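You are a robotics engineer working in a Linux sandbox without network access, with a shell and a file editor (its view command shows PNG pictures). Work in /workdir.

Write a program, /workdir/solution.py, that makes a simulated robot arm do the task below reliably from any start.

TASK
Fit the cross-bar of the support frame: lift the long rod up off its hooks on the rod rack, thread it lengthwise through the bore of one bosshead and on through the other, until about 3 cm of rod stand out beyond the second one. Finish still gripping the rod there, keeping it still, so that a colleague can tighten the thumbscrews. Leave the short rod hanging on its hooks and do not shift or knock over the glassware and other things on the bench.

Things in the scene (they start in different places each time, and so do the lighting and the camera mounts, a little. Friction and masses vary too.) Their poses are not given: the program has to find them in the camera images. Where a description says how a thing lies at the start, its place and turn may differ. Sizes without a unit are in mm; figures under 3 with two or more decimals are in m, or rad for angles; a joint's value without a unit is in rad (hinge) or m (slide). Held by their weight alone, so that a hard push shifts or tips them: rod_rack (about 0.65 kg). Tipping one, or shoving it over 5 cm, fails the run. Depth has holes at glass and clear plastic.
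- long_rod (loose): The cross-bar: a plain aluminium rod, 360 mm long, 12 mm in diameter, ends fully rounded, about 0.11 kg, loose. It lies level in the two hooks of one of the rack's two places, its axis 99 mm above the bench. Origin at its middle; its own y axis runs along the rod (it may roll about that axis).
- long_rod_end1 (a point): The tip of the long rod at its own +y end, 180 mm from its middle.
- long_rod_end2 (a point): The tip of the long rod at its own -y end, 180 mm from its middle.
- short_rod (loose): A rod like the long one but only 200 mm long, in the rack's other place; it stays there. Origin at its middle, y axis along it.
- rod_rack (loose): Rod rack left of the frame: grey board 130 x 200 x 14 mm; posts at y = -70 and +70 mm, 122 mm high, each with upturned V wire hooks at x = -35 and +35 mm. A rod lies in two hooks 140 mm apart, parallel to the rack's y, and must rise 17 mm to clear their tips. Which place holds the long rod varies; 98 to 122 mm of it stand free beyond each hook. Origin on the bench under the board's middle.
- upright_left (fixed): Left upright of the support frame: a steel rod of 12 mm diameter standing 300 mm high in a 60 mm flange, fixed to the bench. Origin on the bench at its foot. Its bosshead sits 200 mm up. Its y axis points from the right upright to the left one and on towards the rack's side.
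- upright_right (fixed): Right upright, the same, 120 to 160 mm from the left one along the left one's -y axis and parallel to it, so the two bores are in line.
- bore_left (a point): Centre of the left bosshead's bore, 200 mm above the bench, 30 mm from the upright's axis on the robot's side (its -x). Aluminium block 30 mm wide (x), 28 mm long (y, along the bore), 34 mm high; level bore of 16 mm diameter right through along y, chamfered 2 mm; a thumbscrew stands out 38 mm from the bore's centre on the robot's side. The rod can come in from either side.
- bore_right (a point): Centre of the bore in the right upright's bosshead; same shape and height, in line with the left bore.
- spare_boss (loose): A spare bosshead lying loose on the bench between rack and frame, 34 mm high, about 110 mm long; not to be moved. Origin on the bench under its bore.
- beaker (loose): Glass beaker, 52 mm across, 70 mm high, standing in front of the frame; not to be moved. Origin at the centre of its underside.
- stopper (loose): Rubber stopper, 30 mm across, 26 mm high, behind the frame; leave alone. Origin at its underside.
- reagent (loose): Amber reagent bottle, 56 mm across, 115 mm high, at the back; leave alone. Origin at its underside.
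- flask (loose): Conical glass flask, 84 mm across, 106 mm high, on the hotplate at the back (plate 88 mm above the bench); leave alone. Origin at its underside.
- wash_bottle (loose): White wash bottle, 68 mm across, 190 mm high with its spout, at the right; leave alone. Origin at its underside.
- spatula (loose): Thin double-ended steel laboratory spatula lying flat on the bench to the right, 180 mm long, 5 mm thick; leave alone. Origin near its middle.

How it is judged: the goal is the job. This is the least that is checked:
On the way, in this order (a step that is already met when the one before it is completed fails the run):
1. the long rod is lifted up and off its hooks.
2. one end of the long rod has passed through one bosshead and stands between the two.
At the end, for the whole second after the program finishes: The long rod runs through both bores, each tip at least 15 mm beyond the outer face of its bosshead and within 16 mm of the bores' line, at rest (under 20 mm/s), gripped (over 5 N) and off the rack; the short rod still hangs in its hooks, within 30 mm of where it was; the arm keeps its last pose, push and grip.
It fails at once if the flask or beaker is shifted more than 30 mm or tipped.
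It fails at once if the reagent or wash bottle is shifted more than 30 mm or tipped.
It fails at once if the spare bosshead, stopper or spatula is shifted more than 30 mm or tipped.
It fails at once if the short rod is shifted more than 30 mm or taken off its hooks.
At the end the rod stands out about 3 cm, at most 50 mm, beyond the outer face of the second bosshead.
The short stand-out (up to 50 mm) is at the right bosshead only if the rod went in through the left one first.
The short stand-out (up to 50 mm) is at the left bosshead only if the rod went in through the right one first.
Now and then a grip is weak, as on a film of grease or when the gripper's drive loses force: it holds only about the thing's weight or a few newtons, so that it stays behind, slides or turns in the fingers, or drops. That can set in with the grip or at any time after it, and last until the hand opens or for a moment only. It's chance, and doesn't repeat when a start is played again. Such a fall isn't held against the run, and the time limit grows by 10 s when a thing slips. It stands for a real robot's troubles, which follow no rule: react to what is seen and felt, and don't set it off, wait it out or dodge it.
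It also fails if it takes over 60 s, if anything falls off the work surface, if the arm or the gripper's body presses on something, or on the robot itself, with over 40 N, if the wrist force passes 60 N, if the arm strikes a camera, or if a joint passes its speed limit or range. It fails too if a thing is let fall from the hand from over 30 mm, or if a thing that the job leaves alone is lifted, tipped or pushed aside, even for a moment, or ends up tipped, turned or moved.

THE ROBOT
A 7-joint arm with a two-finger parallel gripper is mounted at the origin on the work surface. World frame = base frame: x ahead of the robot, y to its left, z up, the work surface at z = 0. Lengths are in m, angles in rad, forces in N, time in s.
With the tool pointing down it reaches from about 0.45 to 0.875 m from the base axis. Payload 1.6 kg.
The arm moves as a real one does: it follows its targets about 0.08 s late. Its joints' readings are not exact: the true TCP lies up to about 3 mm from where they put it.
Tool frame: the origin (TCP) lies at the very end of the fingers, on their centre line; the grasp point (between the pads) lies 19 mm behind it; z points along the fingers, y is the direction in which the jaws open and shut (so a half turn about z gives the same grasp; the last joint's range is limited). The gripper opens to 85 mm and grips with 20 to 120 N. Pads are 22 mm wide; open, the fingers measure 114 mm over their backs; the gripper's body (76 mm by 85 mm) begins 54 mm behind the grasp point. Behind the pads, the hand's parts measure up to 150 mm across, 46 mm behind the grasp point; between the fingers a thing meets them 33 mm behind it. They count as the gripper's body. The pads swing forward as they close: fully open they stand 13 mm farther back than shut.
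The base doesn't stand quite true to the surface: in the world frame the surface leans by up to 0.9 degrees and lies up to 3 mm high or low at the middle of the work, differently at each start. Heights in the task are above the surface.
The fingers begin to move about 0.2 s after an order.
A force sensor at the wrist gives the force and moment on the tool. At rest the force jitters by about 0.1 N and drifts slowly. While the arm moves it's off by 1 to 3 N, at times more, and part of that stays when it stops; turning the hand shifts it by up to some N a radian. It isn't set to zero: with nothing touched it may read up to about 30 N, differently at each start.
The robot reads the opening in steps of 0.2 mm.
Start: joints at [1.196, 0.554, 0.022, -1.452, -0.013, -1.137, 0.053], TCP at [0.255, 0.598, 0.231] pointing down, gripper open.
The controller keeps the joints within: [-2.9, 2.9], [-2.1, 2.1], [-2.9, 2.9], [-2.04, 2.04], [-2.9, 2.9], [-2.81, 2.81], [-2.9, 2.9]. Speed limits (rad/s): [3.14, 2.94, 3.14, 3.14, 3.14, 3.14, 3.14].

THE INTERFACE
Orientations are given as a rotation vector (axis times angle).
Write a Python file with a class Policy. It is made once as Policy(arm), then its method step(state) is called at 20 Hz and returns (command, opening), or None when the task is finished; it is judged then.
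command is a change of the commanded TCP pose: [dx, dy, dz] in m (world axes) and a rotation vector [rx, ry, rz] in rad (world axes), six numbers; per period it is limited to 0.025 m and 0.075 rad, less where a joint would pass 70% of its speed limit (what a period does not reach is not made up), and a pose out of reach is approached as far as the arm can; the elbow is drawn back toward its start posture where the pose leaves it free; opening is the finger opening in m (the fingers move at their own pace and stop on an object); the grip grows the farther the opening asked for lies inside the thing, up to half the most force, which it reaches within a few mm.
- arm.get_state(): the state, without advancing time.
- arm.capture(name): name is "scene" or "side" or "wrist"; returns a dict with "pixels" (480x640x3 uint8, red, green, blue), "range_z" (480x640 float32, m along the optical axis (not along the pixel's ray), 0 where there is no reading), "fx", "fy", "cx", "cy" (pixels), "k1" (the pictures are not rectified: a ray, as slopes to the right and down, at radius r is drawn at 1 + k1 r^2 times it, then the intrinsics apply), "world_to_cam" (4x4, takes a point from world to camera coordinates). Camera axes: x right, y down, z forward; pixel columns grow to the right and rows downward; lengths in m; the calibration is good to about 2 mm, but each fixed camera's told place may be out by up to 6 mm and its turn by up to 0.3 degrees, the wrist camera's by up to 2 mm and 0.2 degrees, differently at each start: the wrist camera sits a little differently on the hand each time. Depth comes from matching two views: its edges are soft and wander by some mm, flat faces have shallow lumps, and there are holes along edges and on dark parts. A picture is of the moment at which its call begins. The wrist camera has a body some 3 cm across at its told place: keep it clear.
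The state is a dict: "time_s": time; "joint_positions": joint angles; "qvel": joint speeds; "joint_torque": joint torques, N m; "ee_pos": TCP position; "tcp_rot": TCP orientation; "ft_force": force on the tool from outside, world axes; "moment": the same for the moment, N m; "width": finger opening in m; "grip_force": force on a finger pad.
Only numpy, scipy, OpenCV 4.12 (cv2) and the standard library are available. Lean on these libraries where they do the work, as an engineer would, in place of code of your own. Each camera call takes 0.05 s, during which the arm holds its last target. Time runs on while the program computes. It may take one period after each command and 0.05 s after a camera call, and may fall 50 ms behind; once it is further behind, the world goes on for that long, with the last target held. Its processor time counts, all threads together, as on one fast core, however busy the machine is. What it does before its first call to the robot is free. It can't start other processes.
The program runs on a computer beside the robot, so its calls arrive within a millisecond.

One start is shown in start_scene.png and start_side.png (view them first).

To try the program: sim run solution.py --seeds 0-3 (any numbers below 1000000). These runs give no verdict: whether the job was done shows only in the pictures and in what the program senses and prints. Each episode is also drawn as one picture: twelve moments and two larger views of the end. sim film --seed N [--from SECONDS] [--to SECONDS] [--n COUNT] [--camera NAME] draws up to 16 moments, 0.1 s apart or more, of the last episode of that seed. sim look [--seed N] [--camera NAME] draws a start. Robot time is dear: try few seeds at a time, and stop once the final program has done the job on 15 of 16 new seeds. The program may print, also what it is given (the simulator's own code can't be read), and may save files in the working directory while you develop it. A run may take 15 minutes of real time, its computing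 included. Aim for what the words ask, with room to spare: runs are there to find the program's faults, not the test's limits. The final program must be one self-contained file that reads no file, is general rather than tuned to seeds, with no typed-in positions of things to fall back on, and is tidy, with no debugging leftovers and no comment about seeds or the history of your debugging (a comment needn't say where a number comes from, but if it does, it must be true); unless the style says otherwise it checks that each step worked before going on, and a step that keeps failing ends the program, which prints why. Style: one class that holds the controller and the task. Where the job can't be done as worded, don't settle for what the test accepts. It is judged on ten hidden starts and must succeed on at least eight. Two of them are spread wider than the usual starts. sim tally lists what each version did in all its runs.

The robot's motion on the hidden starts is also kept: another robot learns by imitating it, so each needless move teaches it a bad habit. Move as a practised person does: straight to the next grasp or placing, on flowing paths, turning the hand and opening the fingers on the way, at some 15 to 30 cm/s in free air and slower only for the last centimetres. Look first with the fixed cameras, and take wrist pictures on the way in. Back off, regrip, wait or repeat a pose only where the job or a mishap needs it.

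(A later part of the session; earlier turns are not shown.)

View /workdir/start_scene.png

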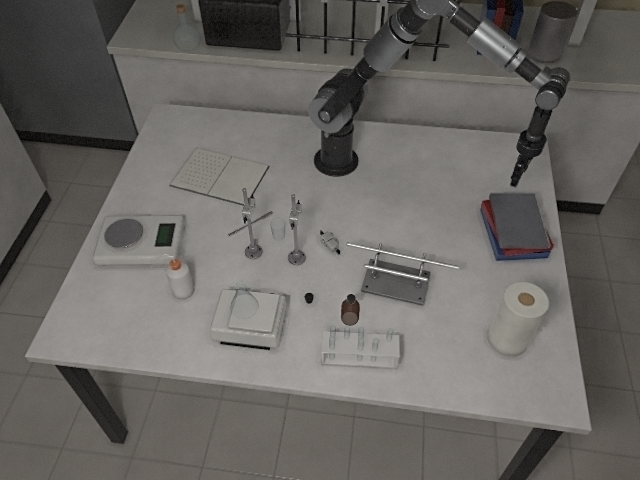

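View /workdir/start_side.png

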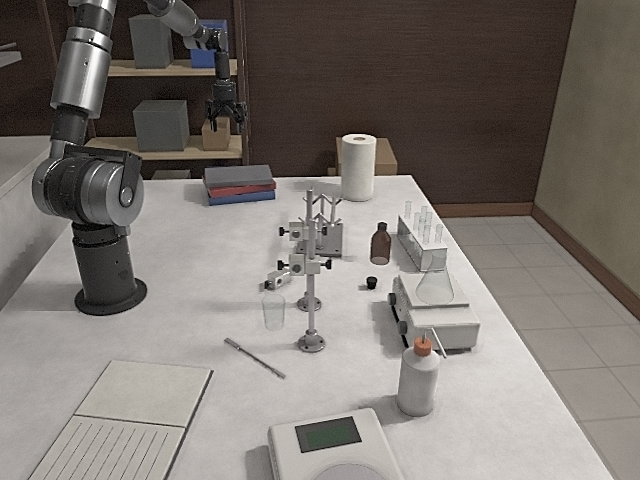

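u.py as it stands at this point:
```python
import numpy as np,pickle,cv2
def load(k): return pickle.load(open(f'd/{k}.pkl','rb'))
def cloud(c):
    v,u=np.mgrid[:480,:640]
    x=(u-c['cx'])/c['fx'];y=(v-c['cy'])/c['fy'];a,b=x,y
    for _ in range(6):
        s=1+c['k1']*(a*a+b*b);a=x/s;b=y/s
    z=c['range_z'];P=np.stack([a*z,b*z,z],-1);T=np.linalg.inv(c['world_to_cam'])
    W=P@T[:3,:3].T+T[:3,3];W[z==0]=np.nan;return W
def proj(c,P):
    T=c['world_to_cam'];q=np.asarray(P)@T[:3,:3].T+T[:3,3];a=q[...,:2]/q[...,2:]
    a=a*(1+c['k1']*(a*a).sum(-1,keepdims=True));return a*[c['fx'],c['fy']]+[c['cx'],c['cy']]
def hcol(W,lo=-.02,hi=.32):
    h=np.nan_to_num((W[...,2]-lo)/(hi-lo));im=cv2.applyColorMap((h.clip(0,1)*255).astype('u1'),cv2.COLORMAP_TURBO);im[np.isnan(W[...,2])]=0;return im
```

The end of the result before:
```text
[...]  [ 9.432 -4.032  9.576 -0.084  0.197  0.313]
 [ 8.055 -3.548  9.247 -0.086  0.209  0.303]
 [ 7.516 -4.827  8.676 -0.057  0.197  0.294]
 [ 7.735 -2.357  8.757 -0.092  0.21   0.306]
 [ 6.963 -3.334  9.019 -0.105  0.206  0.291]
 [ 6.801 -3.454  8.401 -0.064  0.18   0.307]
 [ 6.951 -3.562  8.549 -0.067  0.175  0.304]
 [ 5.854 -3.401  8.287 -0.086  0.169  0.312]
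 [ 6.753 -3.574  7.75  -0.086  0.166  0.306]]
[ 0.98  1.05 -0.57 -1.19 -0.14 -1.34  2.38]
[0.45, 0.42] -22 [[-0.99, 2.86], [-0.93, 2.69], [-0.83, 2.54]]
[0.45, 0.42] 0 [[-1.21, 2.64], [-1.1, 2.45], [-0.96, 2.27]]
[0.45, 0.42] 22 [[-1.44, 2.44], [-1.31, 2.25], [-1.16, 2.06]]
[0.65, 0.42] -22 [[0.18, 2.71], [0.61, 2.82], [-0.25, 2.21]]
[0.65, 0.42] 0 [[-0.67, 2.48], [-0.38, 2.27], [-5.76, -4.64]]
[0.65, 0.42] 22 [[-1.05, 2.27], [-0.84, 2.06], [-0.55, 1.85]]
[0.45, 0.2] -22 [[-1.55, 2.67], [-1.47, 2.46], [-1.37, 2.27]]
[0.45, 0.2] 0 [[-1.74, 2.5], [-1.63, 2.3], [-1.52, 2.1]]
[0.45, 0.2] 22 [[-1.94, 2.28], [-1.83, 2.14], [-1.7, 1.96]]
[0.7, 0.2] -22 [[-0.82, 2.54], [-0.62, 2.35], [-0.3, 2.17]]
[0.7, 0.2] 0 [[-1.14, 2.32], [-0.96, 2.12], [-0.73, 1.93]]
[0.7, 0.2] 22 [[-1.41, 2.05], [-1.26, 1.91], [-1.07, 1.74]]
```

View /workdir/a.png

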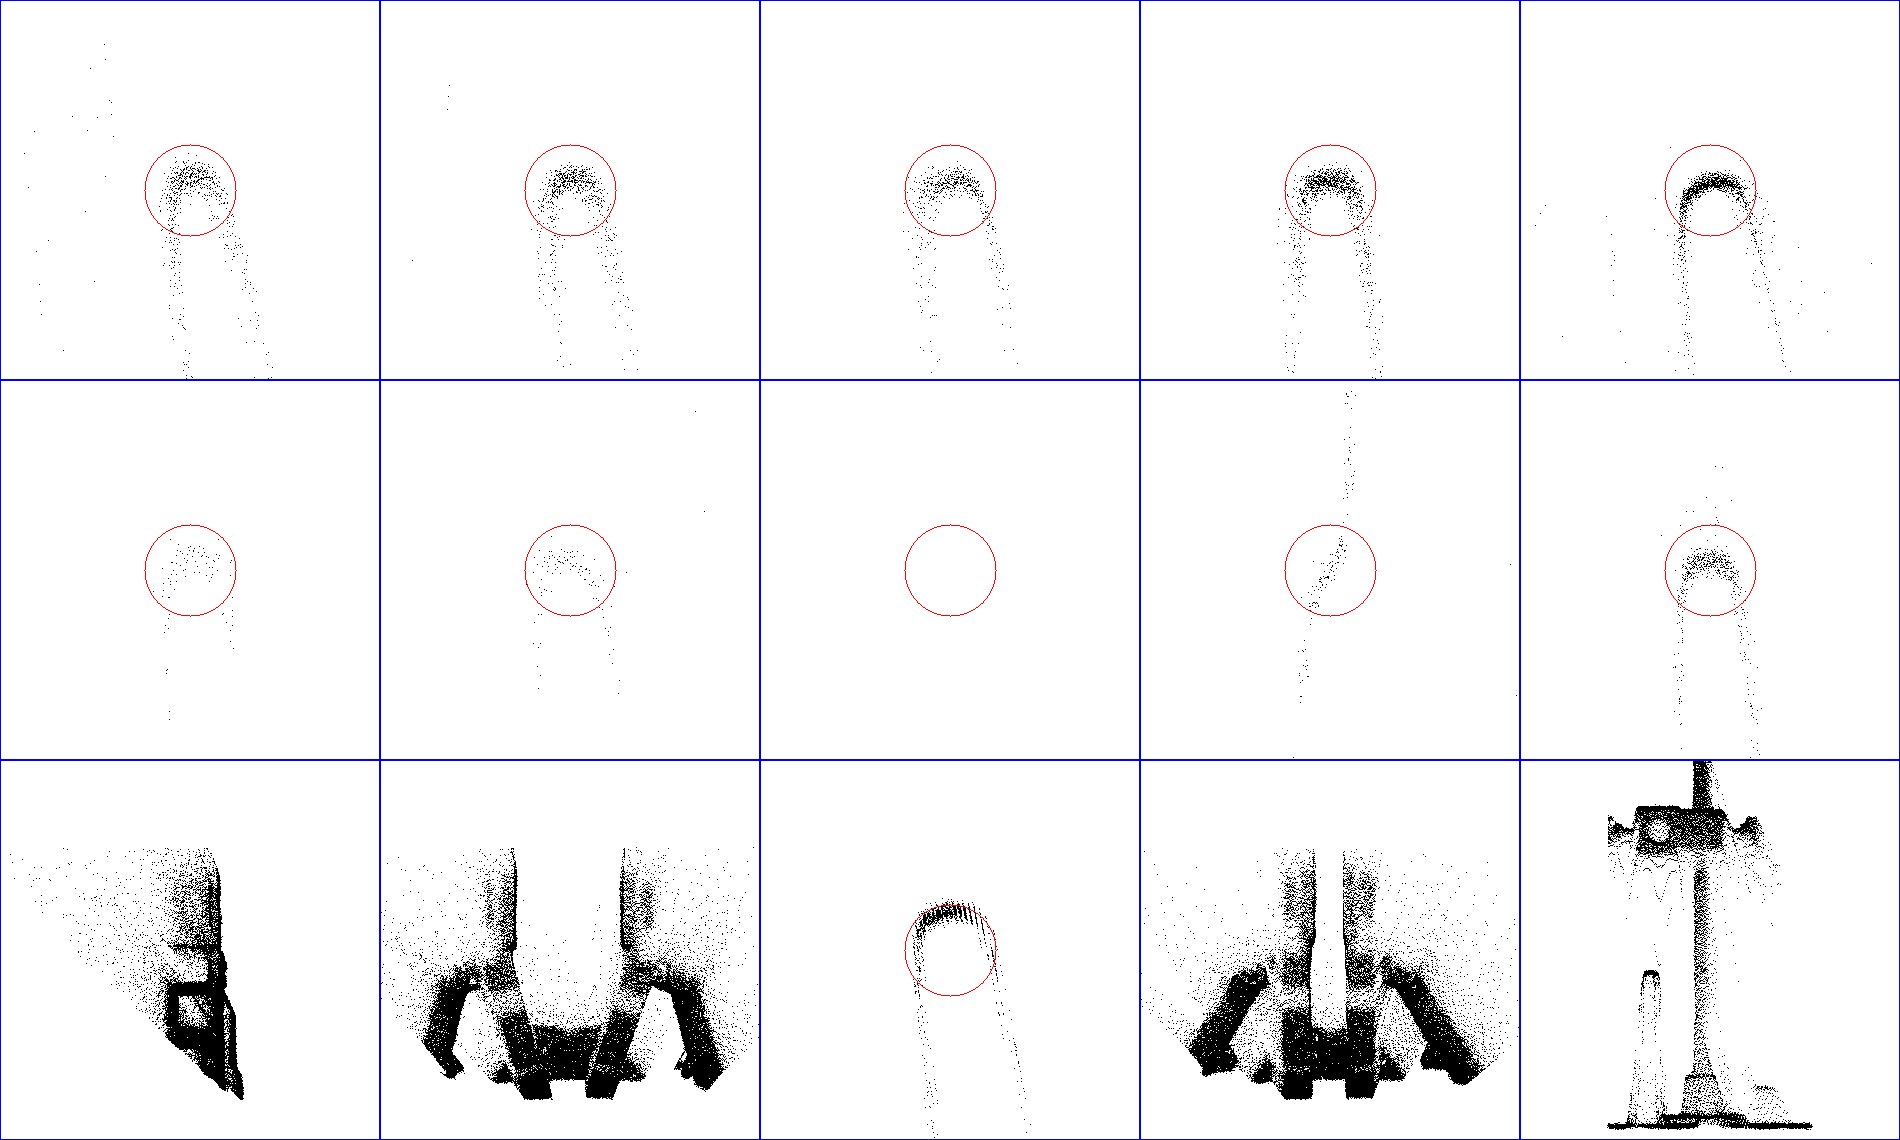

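```bash
cd /workdir; cat > solution.py <<'E'
"""Take the long rod off its rack and thread it through both bossheads.

The hand grips the rod near its tail, leaning back from the tip. Held so, the wrist camera
sees the rod and the uprights in one picture, and one grip lasts for the whole threading.

A hand pose is a 4x4 matrix, or on a route six numbers: the TCP and three Euler angles.
A rod is a pair (tail, unit vector towards the tip). A station is a distance along the
bores' line, counted from the outer face of the left bosshead in the threading direction.
The task's steps are generators that yield one command per period and return None if all
went well, or else a few words on the mishap.
"""
from itertools import combinations, product

import cv2
import numpy as np
from scipy import ndimage
from scipy.spatial.transform import Rotation

PERIOD = 0.05
UP = np.array([0.0, 0.0, 1.0])
HAND_DOWN = Rotation.from_matrix([[0, -1, 0], [-1, 0, 0], [0, 0, -1]])  # camera on the -y side

# The things
ROD_LENGTH, ROD_RADIUS, RACK_HEIGHT = 0.360, 0.006, 0.099
BORE_HEIGHT, BORE_OFFSET, BOSS_LENGTH = 0.200, 0.030, 0.028
STAND_OUT = 0.030

# The arm and the hand
SHOULDER = np.array([0.0, 0.0, 0.281])
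WRIST_TO_TCP = 0.3085
WRIST_RANGE = (0.53, 0.87)      # comfortable distances from shoulder to wrist
ARM_LAG = 0.075
OPEN, SHUT = 0.036, 0.0
HAND_BOXES = np.array([         # centre and half sizes in the tool frame, fingers at OPEN
    [0.0, 0.026, -0.020, 0.011, 0.008, 0.020],
    [0.0, -0.026, -0.020, 0.011, 0.008, 0.020],
    [0.0, 0.0, -0.072, 0.020, 0.066, 0.028],
    [0.0, 0.0, -0.215, 0.043, 0.045, 0.142],
    [0.067, 0.005, -0.142, 0.018, 0.018, 0.018]])

# The grasp and the motion
TILT = np.radians(45)           # how far the hand leans back from the tip, where there is room
GRIP_DEPTH = 0.015              # from the finger ends to the rod's axis
CARRY_HEIGHT = 0.165            # above the rack's posts, below the bossheads
FAST, THREADING, ENTERING = 0.26, 0.15, 0.035
ACCELERATION = 0.7
TURN_RADIUS = 0.19              # a turn of one radian counts as this much path
MAX_TRIES, TIME_LIMIT = 5, 57.0


class Policy:
    def __init__(self, arm):
        self.arm = arm
        self.rng = np.random.default_rng(0)
        self.rays = {}
        self.state = arm.get_state()
        self.target = self.measured_pose()      # the pose the arm has been told to take
        self.sent = [(self.state["time_s"], self.to_vector(self.target))]
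        self.speed = 0.0
        self.throttle = 1.0
        self.opening = OPEN
        self.force_zero = self.state["ft_force"].copy()
        self.moment_zero = self.state["moment"].copy()
        self.give = np.zeros((2, 3))            # shifts of the two bores, learnt by touch
        self.task = self.run()

    def step(self, state):
        self.state = state
        if state["time_s"] > TIME_LIMIT:
            print("Stopped: out of time.")
            return None
        return next(self.task, None)

    # ------------------------------------------------------------------ the task

    def run(self):
        mishap = self.survey_bench()
        if mishap:
            print(f"Stopped: {mishap}.")
            return
        for _ in range(MAX_TRIES):
            mishap = yield from self.attempt()
            if not mishap:
                print("Done: the rod is held through both bossheads.")
                return
            print(f"{self.state['time_s']:.1f} s: {mishap}.")
            yield from self.let_go()
            if not (yield from self.search_rod()):
                print("Stopped: the long rod is nowhere to be seen.")
                return
        print(f"Stopped after {MAX_TRIES} tries: {mishap}.")

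    def attempt(self):
        mishap = (yield from self.reach()) or (yield from self.grip())
        if mishap:
            return mishap
        if not self.in_first_bore():
            mishap = yield from self.carry()
            if mishap:
                yield from self.put_back()
                return mishap
        return (yield from self.thread()) or (yield from self.confirm())

    def reach(self):
        """Bring the open fingers round the rod, refining its place on the way in."""
        start = self.target

        def route():
            grasp = self.grasp_pose()
            before = self.shifted(grasp, 0.06 * self.unit(0.5 * UP - grasp[:3, 2]))
            return [(start, 0, 0), (before, 0.30, 0.05), (grasp, 0.14, 0)]

        def last_look():
            self.look_at_rod()
            return None if self.rod_seen else "the rod is not where it was expected"

        def close_early():
            if self.height(self.grasp_pose()[:3, 3]) > 0.005:
                self.opening = SHUT

        cues = [(0.62, self.look_at_rod), (0.8, self.look_at_rod), (1.25, last_look)]
        return (yield from self.travel(route, cues, self.feel_bump, near_end=close_early))

    def grip(self):
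        if self.opening != SHUT:
            yield from self.touch_bench()
        self.opening = SHUT
        firm = 0
        for _ in range(26):
            yield self.command(self.target)
            firm = firm + 1 if self.state["grip_force"] > 35 else 0
            if firm == 2:
                break
        self.pick_pose = self.target
        self.pick_hold = self.hold = self.transform_rod(np.linalg.inv(self.measured_pose()), self.rod)
        self.full_grip = self.state["grip_force"]
        if firm < 2 or abs(self.state["width"] - 2 * ROD_RADIUS) > 0.004:
            return "the fingers did not close firmly on the rod"

    def touch_bench(self):
        """For a rod that lies on the bench: feel for the surface and stay just above it."""
        start = self.target
        yield from self.travel(lambda: [(start, 0, 0), (self.shifted(start, -0.008 * UP), 0.015, 0)],
                               guard=lambda: self.feel_bump(5.0))
        yield from self.move_to(self.shifted(self.measured_pose(), 0.002 * UP), 0.03)

    def carry(self):
        """Lift the rod clear and swing it into line just before the first bore."""
        start, (tail, along) = self.target, self.rod
        tip = tail + ROD_LENGTH * along
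        level = self.unit(along * [1, 1, 0])
        self.roll = self.threading_roll()
        rise = max(CARRY_HEIGHT - self.height(start[:3, 3]) - 0.01, 0.03)
        lifted = self.pose_for(self.hold, (self.grip_point(self.rod) + rise * UP - self.grip_at * level, level),
                               self.pick_roll)
        overlap = self.station(tip) + 0.045
        lead_in = np.clip(-0.35 * self.station(tip), 0.045, 0.09)
        lift = [(start, 0, 0), (lifted, 0.2, 0.04)]
        if overlap > 0.005:
            lift[1] = (self.shifted(lifted, -0.02 * UP), 0.2, 0.025)
            lift.append((self.shifted(lifted, -overlap * level), 0.2, 0.03))
        peek = TILT - self.pick_tilt

        def route():
            lined_up = self.threading_pose(-lead_in)
            points = list(lift)
            if peek > 0.1:      # a steeper hand must raise the tip to see the uprights
                raised = lined_up.copy()
                raised[:3, :3] = lined_up[:3, :3] @ Rotation.from_rotvec([0, peek, 0]).as_matrix()
                points.append((raised, FAST, 0.01))
            return points + [(lined_up, FAST, 0.04), (self.threading_pose(-0.012), 0.12, 0)]

        last = len(route()) - 1
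        cues = [(0.4, self.look_at_held_rod), (len(lift) - 0.8, self.look_ahead),
                (len(lift) - 0.3, self.look_ahead), (last - 0.9, self.look_ahead)]
        if peek > 0.1:
            cues.insert(3, (last - 2.0, self.look_ahead))
        self.give[:] = 0
        mishap = yield from self.travel(route, cues, lambda: self.feel_grip() or self.feel_bump(),
                                        end_speed=ENTERING)
        if not mishap and not self.upright_seen[0]:
            return "the left upright was not seen from near by"
        return mishap

    def thread(self):
        """Push the rod through both bores, yielding sideways to whatever it touches."""
        self.roll = self.threading_roll() if self.speed == 0 else self.roll
        self.force_zero, self.moment_zero = self.state["ft_force"].copy(), self.state["moment"].copy()
        for _ in range(3):
            begin = self.tip_station(self.target)
            span = self.spacing()
            if self.speed == 0 and span - 0.015 < begin < span + 0.012:
                begin = span - 0.015
            marks = [(0.010, ENTERING), (span - 0.010, THREADING), (span + 0.010, ENTERING)]
            marks = [(begin, 0.06)] + [m for m in marks if m[0] > begin + 0.002]
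            lead = [(self.target, 0, 0)] if self.speed == 0 else []

            def route():
                end = (self.spacing() + BOSS_LENGTH + STAND_OUT, THREADING)
                return lead + [(self.threading_pose(s), v, 0) for s, v in marks + [end]]

            stations = [s for s, _ in marks]
            cues = [(len(lead) + np.interp(s, stations, range(len(marks))), self.look_while_threading)
                    for s in (0.05, span - 0.035) if s > begin]
            mishap = yield from self.travel(route, cues, self.comply)
            if mishap != "the rod is blocked":
                return mishap
            print(f"{self.state['time_s']:.1f} s: {mishap}; easing back.")
            yield from self.move_to(self.threading_pose(self.tip_station(self.measured_pose()) - 0.015), 0.08)
            yield from self.wait(0.15)
            self.look_while_threading()
            self.force_zero = self.state["ft_force"].copy()
        return mishap

    def confirm(self):
        """Check the stand-out in the scene camera, which sees the tip, and then the grip."""
        yield from self.wait(0.15)
        stand_out = self.measure_stand_out()
        yield self.command(self.target)
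        if abs(stand_out - STAND_OUT) > 0.011:
            return f"the rod stands out {1000 * stand_out:.0f} mm, so it slid in the fingers"
        return self.feel_grip()

    # ------------------------------------------------------------------ after a mishap

    def put_back(self):
        """Lay a rod that is still in the fingers down where it was picked up."""
        if self.state["width"] < ROD_RADIUS:
            self.rod = self.transform_rod(self.measured_pose(), self.hold)
            return
        slide = self.grip_point(self.pick_hold) - self.grip_point(self.hold)
        down = self.shifted(self.pick_pose, self.pick_pose[:3, :3] @ slide)
        points = [(self.target, 0, 0), (down, 0.08, 0)]
        if np.linalg.norm((self.target - self.pick_pose)[:2, 3]) > 0.008:
            tail, along = self.rod
            rise = CARRY_HEIGHT - self.height(self.grip_point(self.rod))
            above = self.pose_for(self.hold, (tail + rise * UP, along), self.pick_roll)
            overlap = max(self.station(tail + ROD_LENGTH * along) + 0.045, 0.001)
            points[1:1] = [(self.shifted(above, -overlap * along), 0.2, 0.02), (above, 0.2, 0.02)]
        dropped = lambda: "dropped" if self.state["width"] < ROD_RADIUS else None
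        yield from self.travel(lambda: points, guard=lambda: dropped() or self.feel_bump(8.0))
        if dropped():
            self.rod = self.transform_rod(self.measured_pose(), self.hold)

    def let_go(self):
        self.opening = OPEN
        for _ in range(20):
            yield self.command(self.target)
            if self.state["width"] > OPEN - 0.005:
                break

    def search_rod(self):
        """Rise to look for the rod, first where it was last known and then round about."""
        tail, along = self.rod
        along = self.unit(along * [1, 1, 0])
        side = np.cross(UP, along)
        view_hold = self.nominal_hold(np.radians(35), 0.0, 0.0)
        points = [(self.target, 0, 0), (self.shifted(self.target, 0.05 * UP), 0.2, 0.03)]
        lowest = max(self.height(tail), RACK_HEIGHT) + 0.13
        for ahead, aside in [(-0.04, 0), (-0.15, 0), (0.1, 0), (-0.04, -0.15), (-0.04, 0.15)]:
            spot = tail + ahead * along + aside * side
            spot = spot + (lowest - self.height(spot)) * UP
            views = [(self.pose_for(view_hold, (spot + rise * UP, along), roll), abs(roll) + 5 * rise)
                     for rise, roll in product((0, 0.04, 0.08), np.radians([0, -15, 15, -30, 30]))]
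            view = min(views, key=lambda v: v[1] + self.awkwardness(v[0], self.tall))[0]
            points.append((view, FAST, 0))
            yield from self.travel(lambda: points, guard=self.feel_bump)
            yield from self.wait(0.1)
            picture = self.arm.capture("wrist")
            seen = self.wrist_points(picture)
            rod = self.locate_rod(picture, seen["thin"], None)
            if rod:
                self.rod, self.rod_seen = rod, True
                self.plan_grasp(seen["all"])
                return True
            points, lowest = [(self.target, 0, 0)], 0.36
        return False

    # ------------------------------------------------------------------ touch

    def feel_bump(self, limit=15.0):
        force = self.state["ft_force"] - self.force_zero
        self.force_zero = self.force_zero + 0.05 * force
        if np.linalg.norm(force) > limit:
            return "the hand or the rod ran into something"

    def feel_grip(self):
        if self.state["width"] < ROD_RADIUS:
            return "the rod dropped out of the fingers"
        if self.state["grip_force"] < 0.4 * self.full_grip:
            return "the grip lost its force"

    def comply(self):
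        """Shift the bores' line the way the rod is being pushed, and slow down if it drags."""
        pose = self.measured_pose()
        self.rod = self.transform_rod(pose, self.hold)
        if self.state["width"] < ROD_RADIUS:
            return "the rod dropped out of the fingers"
        along = self.bore_line()[1]
        force = self.state["ft_force"] - self.force_zero
        moment = self.state["moment"] - self.moment_zero
        drag = -force @ along
        tip, span = self.tip_station(pose), self.spacing()
        levers = np.array([0.0, span]) - self.station(pose[:3, 3])
        turn = self.beyond(np.cross(moment, along), 0.25)
        if tip < span - 0.003:
            shift = np.tile(turn / levers[0], (2, 1))
        else:
            shift = np.outer(levers, turn) / levers[1] ** 2 + 0.5 * self.beyond(force + drag * along, 4.0)
        shift *= 0.0002 / max(1.0, np.abs(shift).max() / 3)
        self.give = np.clip(self.give + shift, -0.01, 0.01)
        self.throttle = np.clip(1.6 - drag / 6, 0.2, 1.0)
        if drag > 14 or np.linalg.norm(force) > 25:
            return "the rod is blocked"

    # ------------------------------------------------------------------ the fixed cameras

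    def survey_bench(self):
        """Find the bench, the frame, the long rod and whatever stands tall."""
        scene, side = self.arm.capture("scene"), self.arm.capture("side")
        self.first_scene = scene
        cloud = self.cloud(scene)
        self.plane = np.zeros(3)
        self.plane = self.fit_plane(cloud[::4, ::4].reshape(-1, 3), (0.04, 0.02, 0.012, 0.008))
        self.scene_plane = self.plane
        heights = self.height(cloud)
        in_reach = (cloud[..., 0] > 0.25) & (np.hypot(cloud[..., 0], cloud[..., 1]) < 1.0)
        if not self.spot_frame(cloud, heights, in_reach, side):
            return "the support frame was not found"
        if not self.spot_rod(scene, heights):
            return "the long rod was not found"
        tall = cloud[::2, ::2][(in_reach & (heights > 0.15) & (heights < 0.32))[::2, ::2]]
        tall = tall[np.linalg.norm(tall[:, :2] - self.state["ee_pos"][:2], axis=1) > 0.12]
        self.tall = np.c_[tall, np.full(len(tall), 0.03)]       # points, and the room to leave
        self.plan_grasp(None)

    def spot_frame(self, cloud, heights, in_reach, side):
        """The bossheads are two small blobs at bore height, the right distance apart."""
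        labels, count = ndimage.label(in_reach & (heights > 0.17) & (heights < 0.25))
        blobs = [cloud[box][labels[box] == i + 1] for i, box in enumerate(ndimage.find_objects(labels))]
        blobs = [(np.median(b, axis=0), len(b), np.median(self.height(b)))
                 for b in blobs if len(b) > 12 and np.ptp(b[:, 1]) < 0.08]
        pairs = []
        for one, other in combinations(blobs, 2):
            gap = np.abs(one[0] - other[0])[:2]
            if 0.10 < np.linalg.norm(gap) < 0.18 and gap[0] < gap[1] and abs(one[2] - other[2]) < 0.02:
                pairs.append((min(one[1], other[1]), sorted([one[0], other[0]], key=lambda p: -p[1])))
        if not pairs:
            return False
        self.scene_bosses = np.array(max(pairs, key=lambda p: p[0])[1])
        bosses = self.scene_bosses.copy()
        points = self.cloud(side).reshape(-1, 3)
        points = points[np.abs(self.height(points) - BORE_HEIGHT) < 0.025]
        for boss in bosses:     # the side camera sees their width better
            near = points[np.all(np.abs(points - boss)[:, :2] < [0.07, 0.04], axis=1)]
            if len(near) > 60:
                boss[0] = np.percentile(near[:, 0], [10, 90]).mean()
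        outward = np.cross(UP, self.unit((bosses[1] - bosses[0]) * [1, 1, 0]))
        self.uprights = bosses + 0.013 * outward
        self.uprights += np.outer(BORE_HEIGHT - self.height(self.uprights), UP)
        self.upright_seen = [False, False]
        return True

    def spot_rod(self, scene, heights):
        """The rod is a straight streak of raised or missing depth with bare bench beside it."""
        streak = (np.isnan(heights) | ((heights > 0.035) & (heights < 0.14))).astype(np.float32)
        busy = (~(np.abs(heights) < 0.035)).astype(np.float32)
        cell, half = 0.004, 130
        middle = np.array([0.55, 0.0]) + 0.5 * self.uprights[0, :2] * [0, 1] + [0, 0.25]
        steps = np.arange(-half, half + 1) * cell
        grid = middle + np.stack(np.meshgrid(steps, steps, indexing="ij"), axis=-1)
        level = grid @ self.plane[:2] + self.plane[2] + RACK_HEIGHT
        pixels = self.project(scene, np.dstack([grid, level])).astype(np.float32)
        maps = cv2.remap(np.dstack([streak, busy]), pixels, None, cv2.INTER_LINEAR)
        best = (0.5, None)
        for degrees in np.arange(-45, 46, 1.5):
            turn = cv2.getRotationMatrix2D((half, half), degrees, 1.0)
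            on, off = cv2.split(cv2.warpAffine(maps, turn, maps.shape[:2]))
            ridge = cv2.blur(on, (1, 3)) - np.maximum(np.roll(off, 6, axis=0), np.roll(off, -6, axis=0))
            _, score, _, (col, row) = cv2.minMaxLoc(cv2.blur(ridge, (93, 1), borderType=cv2.BORDER_CONSTANT))
            if score > best[0]:
                ends = np.array([[col + 45, row, 1], [col - 45, row, 1]]) @ cv2.invertAffineTransform(turn).T
                best = (score, middle + (ends[:, ::-1] - half) * cell)
        if best[1] is None:
            return False
        tail, tip = np.c_[best[1], best[1] @ self.plane[:2] + self.plane[2] + RACK_HEIGHT]
        self.rod, self.rod_seen = (tail, self.unit(tip - tail)), False
        return True

    def measure_stand_out(self):
        self.arm.capture("scene")
        return STAND_OUT

    # ------------------------------------------------------------------ the wrist camera

    def look_at_rod(self):
        picture = self.arm.capture("wrist")
        seen = self.wrist_points(picture)
        near = seen["thin"][self.off_line(seen["thin"], self.rod) < (0.015 if self.rod_seen else 0.035)]
        rod = self.locate_rod(picture, near, self.rod if self.rod_seen else None)
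        if rod:
            first_sight = not self.rod_seen
            self.rod, self.rod_seen = rod, True
            if first_sight:
                self.plan_grasp(seen["all"], keep_lean=True)
        self.locate_uprights(picture, seen)

    def look_at_held_rod(self, ahead=False):
        """Measure how the rod lies in the hand, and the frame too if asked."""
        pose = self.to_pose(self.arm.get_state())
        picture = self.arm.capture("wrist")
        seen = self.wrist_points(picture)
        rod = self.transform_rod(pose, self.hold)
        grip = self.grip_point(rod)
        line = self.trace_line(picture, grip + 0.025 * rod[1], grip + 0.24 * rod[1], 0.04)
        if line is None:
            local = (seen["thin"] - pose[:3, 3]) @ pose[:3, :3]
            between = (np.abs(local[:, 1]) < 0.012) & (np.linalg.norm(local, axis=1) < 0.16)
            guess = self.likeliest_line(seen["thin"][between], through=grip)
            if guess:
                along = guess[1] * np.sign(guess[1] @ (guess[0] - grip))
                origin = guess[0] + ((grip - guess[0]) @ along) * along
                line = self.trace_line(picture, origin + 0.025 * along, origin + 0.24 * along, 0.04)
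        if line is None:
            return "the rod is not to be seen in the hand"
        point, along = line
        rod = (point + ((grip - point) @ along - self.grip_at) * along, along)
        self.hold = self.transform_rod(np.linalg.inv(pose), rod)
        if ahead:
            self.locate_uprights(picture, seen)
        turned = np.linalg.norm(self.hold[1] - self.pick_hold[1])
        if turned > np.radians(3):
            return f"the rod turned {np.degrees(turned):.0f} degrees in the fingers"

    def look_ahead(self):
        return self.look_at_held_rod(ahead=True)

    def look_while_threading(self):
        """The bore now steadies the rod, so a slip is only measured and allowed for."""
        self.look_at_held_rod(ahead=True)

    def locate_rod(self, picture, points, known):
        """The long rod among these points. Without a known place, an end of it must show."""
        for _ in range(4):
            guess = self.likeliest_line(points)
            if guess is None:
                return None
            points = points[self.off_line(points, guess) > 0.012]
            point, along = guess[0], guess[1] * np.sign(guess[1] @ self.bore_line()[1])
            line = self.trace_line(picture, point - 0.2 * along, point + 0.2 * along, 0.08)
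            if line is None or abs(line[1][2]) > 0.8:
                continue
            point, along = line
            ends, visible = self.trace_ends(picture, point, along)
            if known is not None:
                tail = (known[0] - point) @ along
            elif 0.23 < ends[1] - ends[0] < ROD_LENGTH + 0.02 and any(visible):
                tail = ends[0] if visible[0] else ends[1] - ROD_LENGTH
            else:
                continue
            if visible[0] and abs(ends[0] - tail) < 0.015:
                tail = ends[0]
            return point + tail * along, along
        return None

    def locate_uprights(self, picture, seen):
        """Update the bench's plane, and each upright at bore height if its shaft shows."""
        nearby = seen["all"][np.linalg.norm(seen["all"][:, :2] - self.uprights[0, :2], axis=1) < 0.3]
        if np.sum(np.abs(self.height(nearby)) < 0.02) < 1500:
            return
        self.plane = self.fit_plane(nearby, (0.02, 0.008, 0.004, 0.003))
        normal = self.unit(np.r_[-self.plane[:2], 1.0])
        self.uprights += np.outer(BORE_HEIGHT - self.height(self.uprights), normal)
        heights = self.height(seen["thin"])
        shafts = seen["thin"] + np.outer(BORE_HEIGHT - heights, normal)
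        for i in range(2):
            spot = self.uprights[i]
            if not self.upright_seen[i]:
                near = (np.linalg.norm(shafts - spot, axis=1) < 0.04) & (heights > 0.036) & (heights < 0.175)
                if near.sum() < 8:
                    continue
                points, levels = shafts[near][:400], (heights[near][:400] / 0.006).astype(int)
                together = np.linalg.norm(points[:, None] - points, axis=2) < 0.006
                storeys = (together @ np.eye(30)[levels] > 0).sum(axis=1)
                spot = points[together[storeys.argmax()]].mean(axis=0)
                spot = spot + 0.003 * self.unit((spot - self.camera_place(picture)) * [1, 1, 0])
            for _ in range(2):
                centres = self.trace(picture, spot - 0.162 * normal, spot - 0.025 * normal)
                if len(centres) < 8:
                    break
                spot = np.median(centres + np.outer(BORE_HEIGHT - self.height(centres), normal), axis=0)
            else:
                if i == 0:
                    self.uprights[1] += spot - self.uprights[0]
                self.uprights[i], self.upright_seen[i] = spot, True

    def wrist_points(self, picture):
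        """Points on smooth surfaces other than the hand's: all, and those on thin things."""
        depth = cv2.medianBlur(picture["range_z"], 3)
        smooth = (depth > 0) & (cv2.morphologyEx(depth, cv2.MORPH_GRADIENT, np.ones((3, 3))) < 0.03 * depth)
        thin = cv2.morphologyEx(depth, cv2.MORPH_CLOSE, np.ones((45, 45))) - depth > 0.006
        points = self.cloud(picture, 2).reshape(-1, 3)
        pose = self.measured_pose()
        local = (points - pose[:3, 3]) @ pose[:3, :3]
        hand = (local[:, 2] < -0.04) | ((local[:, 2] < 0.006) & (local[:, 0] < 0.02))
        keep = smooth[::2, ::2].ravel() & ~hand & (self.height(points) > -0.03)
        return {"all": points[keep], "thin": points[keep & thin[::2, ::2].ravel()]}

    def likeliest_line(self, points, through=None):
        """The line that runs along the longest stretch of points, by random sampling."""
        if len(points) < 30:
            return None
        points = points[self.rng.permutation(len(points))[:900]]
        one, other = points[self.rng.integers(len(points), size=(2, 400))]
        along = other - one
        length = np.linalg.norm(along, axis=1)
        along /= np.maximum(length, 1e-9)[:, None]
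        usable = length > 0.03
        if through is not None:
            usable &= np.linalg.norm(np.cross(through - one, along), axis=1) < 0.025
        if not usable.any():
            return None
        one, along = one[usable][:250], along[usable][:250]
        stations = along @ points.T - np.sum(one * along, axis=1)[:, None]
        squares = np.sum(points ** 2, axis=1) - 2 * one @ points.T + np.sum(one ** 2, axis=1)[:, None]
        inside = (squares - stations ** 2 < 0.006 ** 2) & (np.abs(stations) < ROD_LENGTH)
        covered = np.zeros((len(one), 74), bool)
        covered[np.nonzero(inside)[0], (stations[inside] / 0.01 + 37).astype(int)] = True
        return self.fit_line(points[inside[covered.sum(axis=1).argmax()]])

    def cross_sections(self, picture, start, end):
        """Depth profiles across a line, every 2 mm along it.

        Returns the points on the line, the directions across it and away from the camera, the
        offsets across, and how far behind the line the surface lies there (NaN if unseen).
        """
        along = self.unit(end - start)
        axis = start + np.outer(np.arange(0, np.linalg.norm(end - start), 0.002), along)
        camera = self.camera_place(picture)
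        away = start - camera - ((start - camera) @ along) * along
        distance, away = np.linalg.norm(away), self.unit(away)
        across = np.cross(along, away)
        offsets = np.arange(-0.014, 0.0141, 0.0005)
        samples = axis[:, None] + offsets[:, None] * across
        pixels = self.project(picture, samples).astype(np.float32)
        depth = cv2.remap(cv2.medianBlur(picture["range_z"], 3), pixels, None, cv2.INTER_NEAREST)
        expected = (samples - camera) @ picture["world_to_cam"][2, :3]
        behind = np.where((depth > 0) & (expected > 0.03), (depth / expected - 1) * distance, np.nan)
        return axis, across, away, offsets, behind

    def trace(self, picture, start, end):
        """Points on the axis of a 12 mm rod near this line, wherever both its edges show."""
        axis, across, away, offsets, behind = self.cross_sections(picture, start, end)
        behind = np.nan_to_num(behind, nan=1.0)
        front = np.sort(behind[:, np.abs(offsets) < 0.004], axis=1)[:, 1:6].mean(axis=1)
        on_rod = behind < front[:, None] + 0.007
        width = on_rod.sum(axis=1) * 0.0005
        centre = on_rod @ offsets / np.maximum(on_rod.sum(axis=1), 1)
        stray = on_rod & (np.abs(offsets - centre[:, None]) > 0.008)
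        good = ((np.abs(front + ROD_RADIUS) < 0.008) & (width > 0.005) & ~stray.any(axis=1)
                & (behind.min(axis=1) > front - 0.003) & (behind[:, [0, -1]] < 1.0).any(axis=1))
        return (axis + np.outer(centre, across) + np.outer(front + ROD_RADIUS, away))[good]

    def trace_line(self, picture, start, end, least_length):
        """The axis of a rod near this line, or None if too little of one shows."""
        for _ in range(2):
            centres = self.trace(picture, start, end)
            if len(centres) * 0.002 < least_length:
                return None
            point, along = self.fit_line(centres)
            along = along * np.sign(along @ (end - start))
            start, end = (point + ((p - point) @ along) * along for p in (start, end))
        return point, along

    def trace_ends(self, picture, point, along):
        """How far the rod shows either way from a point on it, and whether it truly ends there."""
        axis, _, away, offsets, behind = self.cross_sections(picture, point - 0.4 * along, point + 0.4 * along)
        behind = np.fmin.reduce(behind[:, np.abs(offsets) < 0.002], axis=1)
        on_rod = np.abs(behind + ROD_RADIUS) < 0.006
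        runs, _ = ndimage.label(ndimage.binary_closing(on_rod, np.ones(15)))
        members = np.nonzero(runs == np.bincount(runs[runs > 0], minlength=2)[1:].argmax() + 1)[0]
        if len(members) == 0:
            return (0.0, 0.0), (False, False)
        ends, visible = [], []
        for index, sense in ((members[0], -1), (members[-1], 1)):
            slant = self.unit(axis[index] - self.camera_place(picture)) @ away
            ends.append((axis[index] - point) @ along + sense * ROD_RADIUS * (1.2 - 1 / slant))
            past = behind[np.clip(index + sense * np.arange(1, 11), 0, len(axis) - 1)]
            visible.append(np.sum(past > 0.002) >= 5 and not np.any(past < -0.015))
        return ends, visible

    def cloud(self, picture, stride=1):
        """World points for the pixels, NaN where there is no reading."""
        key = (picture["fx"], picture["cx"], stride)
        if key not in self.rays:
            rows, cols = np.mgrid[:480:stride, :640:stride].astype(np.float32)
            x, y = (cols - picture["cx"]) / picture["fx"], (rows - picture["cy"]) / picture["fy"]
            scale = np.ones_like(x)
            for _ in range(4):
                scale = 1 + picture["k1"] * (x * x + y * y) / scale ** 2
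            self.rays[key] = np.dstack([x / scale, y / scale, np.ones_like(x)])
        depth = picture["range_z"][::stride, ::stride]
        local = self.rays[key] * np.where(depth > 0, depth, np.nan)[..., None]
        return cv2.transform(local, np.linalg.inv(picture["world_to_cam"])[:3]).astype(float)

    @staticmethod
    def project(picture, points):
        local = points @ picture["world_to_cam"][:3, :3].T + picture["world_to_cam"][:3, 3]
        slopes = np.clip(local[..., :2] / np.maximum(local[..., 2:], 1e-3), -1.3, 1.3)
        slopes = slopes * (1 + picture["k1"] * np.sum(slopes ** 2, axis=-1, keepdims=True))
        return slopes * [picture["fx"], picture["fy"]] + [picture["cx"], picture["cy"]]

    @staticmethod
    def camera_place(picture):
        return np.linalg.inv(picture["world_to_cam"])[:3, 3]

    def fit_plane(self, points, bands):
        """The bench as z = a x + b y + c, fitted to ever narrower bands of points."""
        points, plane = points[np.isfinite(points[:, 2])], self.plane
        points = points[::len(points) // 6000 + 1]
        design = np.c_[points[:, :2], np.ones(len(points))]
        for band in bands:
            near = np.abs(design @ plane - points[:, 2]) < band
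            plane = np.linalg.lstsq(design[near], points[near, 2], rcond=None)[0]
        return plane

    @staticmethod
    def fit_line(points):
        line = cv2.fitLine((1000 * points).astype(np.float32), cv2.DIST_HUBER, 0.7, 0.001, 0.0001).ravel()
        return line[3:].astype(float) / 1000, line[:3].astype(float)

    # ------------------------------------------------------------------ where the hand goes

    def plan_grasp(self, points, keep_lean=False):
        """Choose the lean of the hand and the place on the rod, clear of things and in reach."""
        obstacles = self.tall[self.off_line(self.tall[:, :3], self.rod) > 0.03]
        if points is not None:
            points = points[(np.linalg.norm(points - self.rod[0] - 0.07 * self.rod[1], axis=1) < 0.14)
                            & (self.height(points) > 0.006)]
            points = points[self.off_line(points, self.rod) > 0.012]
            points = points[::len(points) // 700 + 1]
            obstacles = np.vstack([obstacles, np.c_[points, np.full(len(points), 0.010)]])
        obstacles = obstacles[np.linalg.norm(obstacles[:, :3] - self.rod[0], axis=1) < 0.35]
        places = (0.075,) if points is None else (0.090, 0.082, 0.074, 0.066, 0.055, 0.04)
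        leans = product(TILT - np.radians([0, 5, 10, 17, 25, 35, 45]), np.radians([0, -8, 8, -16, 16]))
        if keep_lean:
            leans = [(self.pick_tilt, self.pick_roll)]
        options = [(2.5 * (TILT - tilt) + abs(roll) - 5 * place, tilt, roll, place)
                   for (tilt, roll), place in product(leans, places)]
        best = (np.inf,)
        for cost, tilt, roll, place in sorted(options):
            if cost >= best[0]:
                break
            pose = self.pose_for(self.nominal_hold(tilt, GRIP_DEPTH, place), self.rod, roll)
            corners = pose[:3, 3] + np.array(list(product((-0.011, 0.011), (-0.03, 0.03), (0,)))) @ pose[:3, :3].T
            depth = GRIP_DEPTH - max(0.002 - self.height(corners).min(), 0) / max(-pose[2, 2], 0.3)
            cost += 20 * (GRIP_DEPTH - depth) + 2000 * max(0.004 - depth, 0)
            if cost < best[0]:
                pose = self.shifted(pose, (depth - GRIP_DEPTH) * pose[:3, 2])
                best = min(best, (cost + self.awkwardness(pose, obstacles), tilt, roll, place, depth))
        _, self.pick_tilt, self.pick_roll, self.grip_at, self.pick_depth = best

    def awkwardness(self, pose, obstacles):
        """A cost that is zero for a pose in easy reach with room around the hand."""
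        stretch = np.linalg.norm(pose[:3, 3] - WRIST_TO_TCP * pose[:3, 2] - SHOULDER)
        cost = 60 * abs(stretch - np.clip(stretch, *WRIST_RANGE))
        if len(obstacles):
            local = (obstacles[:, :3] - pose[:3, 3]) @ pose[:3, :3]
            outside = np.abs(local[:, None] - HAND_BOXES[:, :3]) - HAND_BOXES[:, 3:]
            gaps = np.linalg.norm(np.maximum(outside, 0), axis=2) + np.minimum(outside.max(axis=2), 0)
            cost += 100 * max((obstacles[:, 3] - gaps.min(axis=1)).max(), 0)
        return cost

    def threading_roll(self):
        """The least roll of the hand about the rod that keeps the whole stroke in easy reach."""
        stations = (-0.05, self.spacing() + BOSS_LENGTH + STAND_OUT)
        return min(np.radians(np.arange(-20, 36, 2.5)), key=lambda roll: abs(roll) + sum(
            self.awkwardness(self.threading_pose(s, roll), []) for s in stations))

    def grasp_pose(self):
        return self.pose_for(self.nominal_hold(self.pick_tilt, self.pick_depth, self.grip_at),
                             self.rod, self.pick_roll)

    def threading_pose(self, station, roll=None):
        """The hand pose that puts the held rod on the bores' line with its tip at a station."""
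        entry, along = self.bore_line()
        return self.pose_for(self.hold, (entry + (station - ROD_LENGTH) * along, along),
                             self.roll if roll is None else roll)

    @staticmethod
    def nominal_hold(tilt, depth, place):
        """A rod in the tool frame, gripped at a distance from its tail."""
        along = np.array([np.cos(tilt), 0.0, np.sin(tilt)])
        return np.array([0.0, 0.0, -depth]) - place * along, along

    def pose_for(self, hold, rod, roll):
        """The hand pose at which a rod held so lies there. Positive roll leans to the rod's left."""
        def axes(along, side):
            side = self.unit(side - (side @ along) * along)
            return np.column_stack([along, side, np.cross(along, side)])

        side = self.unit(np.cross(UP, rod[1]))
        side = np.cos(roll) * side - np.sin(roll) * np.cross(rod[1], side)
        pose = np.eye(4)
        pose[:3, :3] = axes(rod[1], side) @ axes(hold[1], np.array([0.0, -1.0, 0.0])).T
        pose[:3, 3] = rod[0] - pose[:3, :3] @ hold[0]
        return pose

    def bore_line(self):
        """The centre of the left bosshead's outer face, and the threading direction."""
        outward = self.unit(np.cross(np.r_[-self.plane[:2], 1.0], self.uprights[1] - self.uprights[0]))
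        first, second = self.uprights - BORE_OFFSET * outward + self.give
        along = self.unit(second - first)
        return first - 0.5 * BOSS_LENGTH * along, along

    def spacing(self):
        return np.linalg.norm(self.uprights[1] - self.uprights[0])

    def station(self, point):
        entry, along = self.bore_line()
        return (point - entry) @ along

    def tip_station(self, pose):
        tail, along = self.transform_rod(pose, self.hold)
        return self.station(tail + ROD_LENGTH * along)

    def in_first_bore(self):
        tail, along = self.rod
        return (self.station(tail + ROD_LENGTH * along) > 0.01
                and self.off_line(self.bore_line()[0], self.rod) < 0.012)

    def grip_point(self, rod):
        return rod[0] + self.grip_at * rod[1]

    def height(self, points):
        return points[..., 2] - points[..., :2] @ self.plane[:2] - self.plane[2]

    # ------------------------------------------------------------------ motion

    def travel(self, route, cues=(), guard=None, end_speed=0.0, near_end=None):
        """Follow a route in one flowing move.

        route() lists (pose, speed on the way to it, radius of its corner) by the latest
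        estimates. A cue (place on the route, counted in legs; look) takes a picture in passing.
        A look or the guard stops the move by returning a mishap.
        """
        cues = list(cues)
        index, offset, picture_due, mishap = 0.0, None, False, None
        while True:
            period = PERIOD
            if picture_due:
                mishap, offset = cues.pop(0)[1](), None
                period += PERIOD / 2
            mishap = mishap or (guard and guard())
            if mishap:
                self.speed, self.throttle = 0.0, 1.0
                return mishap
            path, legs, lengths, limits = self.lay_path(route(), end_speed)
            samples = np.arange(len(path))
            if offset is None:      # a corrected route is joined gradually
                offset = self.to_vector(self.target) - [np.interp(index, samples, c) for c in path.T]
            done = np.interp(index, samples, lengths)
            ahead = done + self.speed * period
            picture_due = bool(cues) and np.interp(ahead, lengths, legs) >= cues[0][0]
            if picture_due:         # half of the picture's pause is made up before it, half after
                period += PERIOD / 2
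            allowed = np.sqrt(np.interp(ahead, lengths, limits ** 2)) * self.throttle
            self.speed = max(min(self.speed + ACCELERATION * period, allowed), 0.01)
            done = min(done + self.speed * period, lengths[-1])
            index = np.interp(done, lengths, samples)
            offset = offset * np.exp(-period / 0.15)
            if near_end and lengths[-1] - done < 0.008:
                near_end()
            yield self.command(self.from_vector([np.interp(index, samples, c) for c in path.T] + offset))
            if done >= lengths[-1] and not cues and (end_speed or np.abs(offset[:3]).max() < 0.0005):
                self.speed, self.throttle = end_speed, 1.0
                return None

    def lay_path(self, route, end_speed):
        """Sample a route with rounded corners: poses, place in legs, path length, speed limit."""
        points = np.array([self.to_vector(pose) for pose, _, _ in route])
        weights = np.array([1, 1, 1] + 3 * [TURN_RADIUS])
        sizes = np.linalg.norm(np.diff(points, axis=0) * weights, axis=1) + 1e-9
        legs = np.linspace(0, len(sizes), 40 * len(sizes) + 1)
        path = np.column_stack([np.interp(legs, range(len(points)), c) for c in points.T])
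        for i in range(1, len(sizes)):
            before, after = (np.clip(route[i][2] / sizes[j], 1e-6, share) for j, share in
                             ((i - 1, 0.6 if i == 1 else 0.35), (i, 0.65)))
            corner = (legs > i - before) & (legs < i + after)
            if corner.sum() > 2:
                passed = (legs[corner] - i) * np.where(legs[corner] < i, sizes[i - 1], sizes[i])
                t = ((passed + before * sizes[i - 1]) / (before * sizes[i - 1] + after * sizes[i]))[:, None]
                path[corner] = (points[i] + (1 - t) ** 2 * before * (points[i - 1] - points[i])
                                + t ** 2 * after * (points[i + 1] - points[i]))
        moves = np.diff(path, axis=0) * weights
        steps = np.linalg.norm(moves, axis=1) + 1e-9
        lengths = np.r_[0, np.cumsum(steps)]
        bend = np.linalg.norm(np.diff(moves / steps[:, None], axis=0), axis=1) / (steps[1:] + steps[:-1]) * 2
        limits = np.array([speed for _, speed, _ in route])[np.maximum(np.ceil(legs), 1).astype(int)]
        limits[1:-1] = np.minimum(limits[1:-1], np.maximum(np.sqrt(ACCELERATION / (bend + 1e-9)), 0.04))
        limits[-1] = end_speed
        braking = limits ** 2 + ACCELERATION * 1.5 * lengths
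        limits = np.sqrt(np.maximum(np.minimum.accumulate(braking[::-1])[::-1] - ACCELERATION * 1.5 * lengths, 0))
        return path, legs, lengths, limits

    def move_to(self, pose, speed):
        start = self.target
        yield from self.travel(lambda: [(start, 0, 0), (pose, speed, 0)])

    def wait(self, seconds):
        for _ in range(round(seconds / PERIOD)):
            yield self.command(self.target)

    def command(self, pose):
        """The step to a pose, plus a share of whatever the arm has failed to carry out."""
        now = self.arm.get_state()["time_s"]
        if now - self.sent[-1][0] > 1.5 * PERIOD:
            self.sent.append((now - PERIOD, self.sent[-1][1]))
        times, vectors = zip(*self.sent[-8:])
        due = self.from_vector([np.interp(self.state["time_s"] - ARM_LAG, times, c) for c in np.array(vectors).T])
        shortfall = self.difference(due, self.measured_pose())
        pressing = np.linalg.norm(self.state["ft_force"] - self.force_zero) > 4
        step = self.difference(pose, self.target)
        step /= max(1.0, np.linalg.norm(step[:3]) / 0.024, np.linalg.norm(step[3:]) / 0.072)
        self.target = self.shifted(self.target, step[:3])
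        self.target[:3, :3] = Rotation.from_rotvec(step[3:]).as_matrix() @ self.target[:3, :3]
        self.sent.append((now, self.to_vector(self.target)))
        return step + (0.0 if pressing else 0.08) * np.clip(shortfall, -0.01, 0.01), self.opening

    # ------------------------------------------------------------------ geometry

    def measured_pose(self):
        return self.to_pose(self.state)

    @staticmethod
    def to_pose(state):
        pose = np.eye(4)
        pose[:3, :3], pose[:3, 3] = Rotation.from_rotvec(state["tcp_rot"]).as_matrix(), state["ee_pos"]
        return pose

    @staticmethod
    def to_vector(pose):
        """The spin angle wraps where the last joint cannot go, so it is safe to interpolate."""
        angles = (Rotation.from_matrix(pose[:3, :3]) * HAND_DOWN.inv()).as_euler("XYZ")
        angles[2] = (angles[2] + 2.0) % (2 * np.pi) - 2.0
        return np.r_[pose[:3, 3], angles]

    @staticmethod
    def from_vector(vector):
        pose = np.eye(4)
        pose[:3, :3], pose[:3, 3] = (Rotation.from_euler("XYZ", vector[3:]) * HAND_DOWN).as_matrix(), vector[:3]
        return pose

    @staticmethod
    def difference(pose, other):
        return np.r_[pose[:3, 3] - other[:3, 3], Rotation.from_matrix(pose[:3, :3] @ other[:3, :3].T).as_rotvec()]

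    @staticmethod
    def shifted(pose, shift):
        pose = pose.copy()
        pose[:3, 3] += shift
        return pose

    @staticmethod
    def transform_rod(pose, rod):
        return pose[:3, :3] @ rod[0] + pose[:3, 3], pose[:3, :3] @ rod[1]

    @staticmethod
    def off_line(points, line):
        return np.linalg.norm(np.cross(points - line[0], line[1]), axis=-1)

    @staticmethod
    def beyond(vector, dead_band):
        """What is left of a vector once a dead band is taken off its length."""
        return vector * max(1 - dead_band / max(np.linalg.norm(vector), 1e-9), 0)

    @staticmethod
    def unit(vector):
        return vector / np.linalg.norm(vector)
E
cat > off.py <<'E'
from u import *
import time,solution as S
np.set_printoptions(precision=4,suppress=True,linewidth=200)
class Arm:
    def __init__(s,d):s.d=d
    def get_state(s):return s.d['state']
    def capture(s,n):return s.d[n]
if __name__=='__main__':
  for k in range(12):
    p=S.Policy(Arm(load(f's{k}')));t=time.process_time();m=p.survey_bench()
    print(k,m,round(time.process_time()-t,3),p.rod[0],np.degrees(np.arctan2(p.rod[1][0],-p.rod[1][1])).round(1),p.uprights[:,:2].ravel(),p.spacing().round(3),np.degrees([p.pick_tilt,p.pick_roll]))
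  d=load('s5');p=S.Policy(Arm(d));p.survey_bench();L,P=load('ex')
  for s,c in P:
    d['wrist']=c;d['state']=p.state=s;t=time.process_time();p.look_at_rod()
    print(round(time.process_time()-t,3),p.rod_seen,p.rod[0],p.rod[1],p.height(p.rod[0]).round(4),p.grip_at,p.upright_seen,p.uprights.ravel())
E
OMP_NUM_THREADS=1 OPENBLAS_NUM_THREADS=1 python3 off.py
```

```text
0 None 0.13 [0.5808 0.3904 0.1189] -12.0 [ 0.4657 -0.0087  0.4419 -0.1279] 0.122 [45.  0.]
1 None 0.115 [0.5049 0.4384 0.1017] -4.5 [ 0.5146 -0.0074  0.4944 -0.1293] 0.124 [45.  0.]
2 None 0.115 [0.5058 0.319  0.0887] 6.0 [ 0.456  -0.1664  0.4972 -0.2967] 0.137 [45.  0.]
3 None 0.115 [0.5709 0.3762 0.0943] -4.5 [ 0.5829 -0.1777  0.5955 -0.3171] 0.14 [45.  0.]
4 None 0.109 [0.5174 0.3085 0.1106] 7.5 [ 0.5312 -0.1327  0.5081 -0.2766] 0.146 [45.  0.]
5 None 0.11 [0.6094 0.3372 0.1015] -6.0 [ 0.6067 -0.0383  0.6079 -0.1815] 0.143 [45.  0.]
6 None 0.117 [0.437  0.4591 0.107 ] 15.0 [ 0.6183 -0.2086  0.6151 -0.3437] 0.135 [45.  0.]
7 None 0.171 [0.5155 0.3963 0.0863] 7.5 [ 0.424  -0.2309  0.444  -0.367 ] 0.138 [45.  0.]
8 None 0.177 [0.591  0.3867 0.1056] -9.0 [ 0.445   0.0111  0.4367 -0.1071] 0.118 [45.  0.]
9 None 0.163 [0.481  0.4296 0.1051] -1.5 [ 0.4727 -0.1806  0.4546 -0.3281] 0.149 [45.  0.]
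10 None 0.153 [0.5412 0.4681 0.0965] 3.0 [ 0.4875 -0.0515  0.5101 -0.1751] 0.126 [45.  0.]
11 None 0.155 [0.5277 0.4646 0.0973] -15.0 [ 0.4528 -0.1459  0.4317 -0.2703] 0.126 [45.  0.]
0.056 True [0.6096 0.3406 0.0979] [-0.0958 -0.9953 -0.0111] 0.0989 0.074 [True, True] [ 0.6135 -0.0407  0.1949  0.605  -0.1858  0.1935]
0.04 True [0.6091 0.3413 0.0981] [-0.0968 -0.9953 -0.0103] 0.0989 0.074 [True, True] [ 0.6131 -0.0404  0.1946  0.6046 -0.1854  0.193 ]
0.036 True [0.6082 0.3414 0.0989] [-0.0972 -0.9952 -0.0132] 0.099 0.074 [True, True] [ 0.6111 -0.0405  0.1947  0.6025 -0.1855  0.1928]
0.046 True [0.6082 0.3414 0.0996] [-0.0976 -0.9951 -0.015 ] 0.099 0.074 [True, True] [ 0.6111 -0.0403  0.195   0.6025 -0.1853  0.193 ]
0.05 True [0.6088 0.3413 0.1001] [-0.0986 -0.995  -0.0146] 0.0991 0.074 [True, True] [ 0.6115 -0.0404  0.1954  0.6029 -0.1854  0.1934]
0.044 True [0.6083 0.3413 0.1003] [-0.0958 -0.9953 -0.0152] 0.0991 0.074 [True, True] [ 0.6116 -0.0396  0.1954  0.603  -0.1846  0.1932]
0.041 True [0.6081 0.3414 0.1002] [-0.0964 -0.9952 -0.0144] 0.0989 0.074 [True, True] [ 0.6112 -0.0395  0.1954  0.6026 -0.1846  0.1932]
0.027 True [0.6081 0.3414 0.1002] [-0.0964 -0.9952 -0.0144] 0.0985 0.074 [True, True] [ 0.6109 -0.0391  0.1956  0.603  -0.1837  0.1933]
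```

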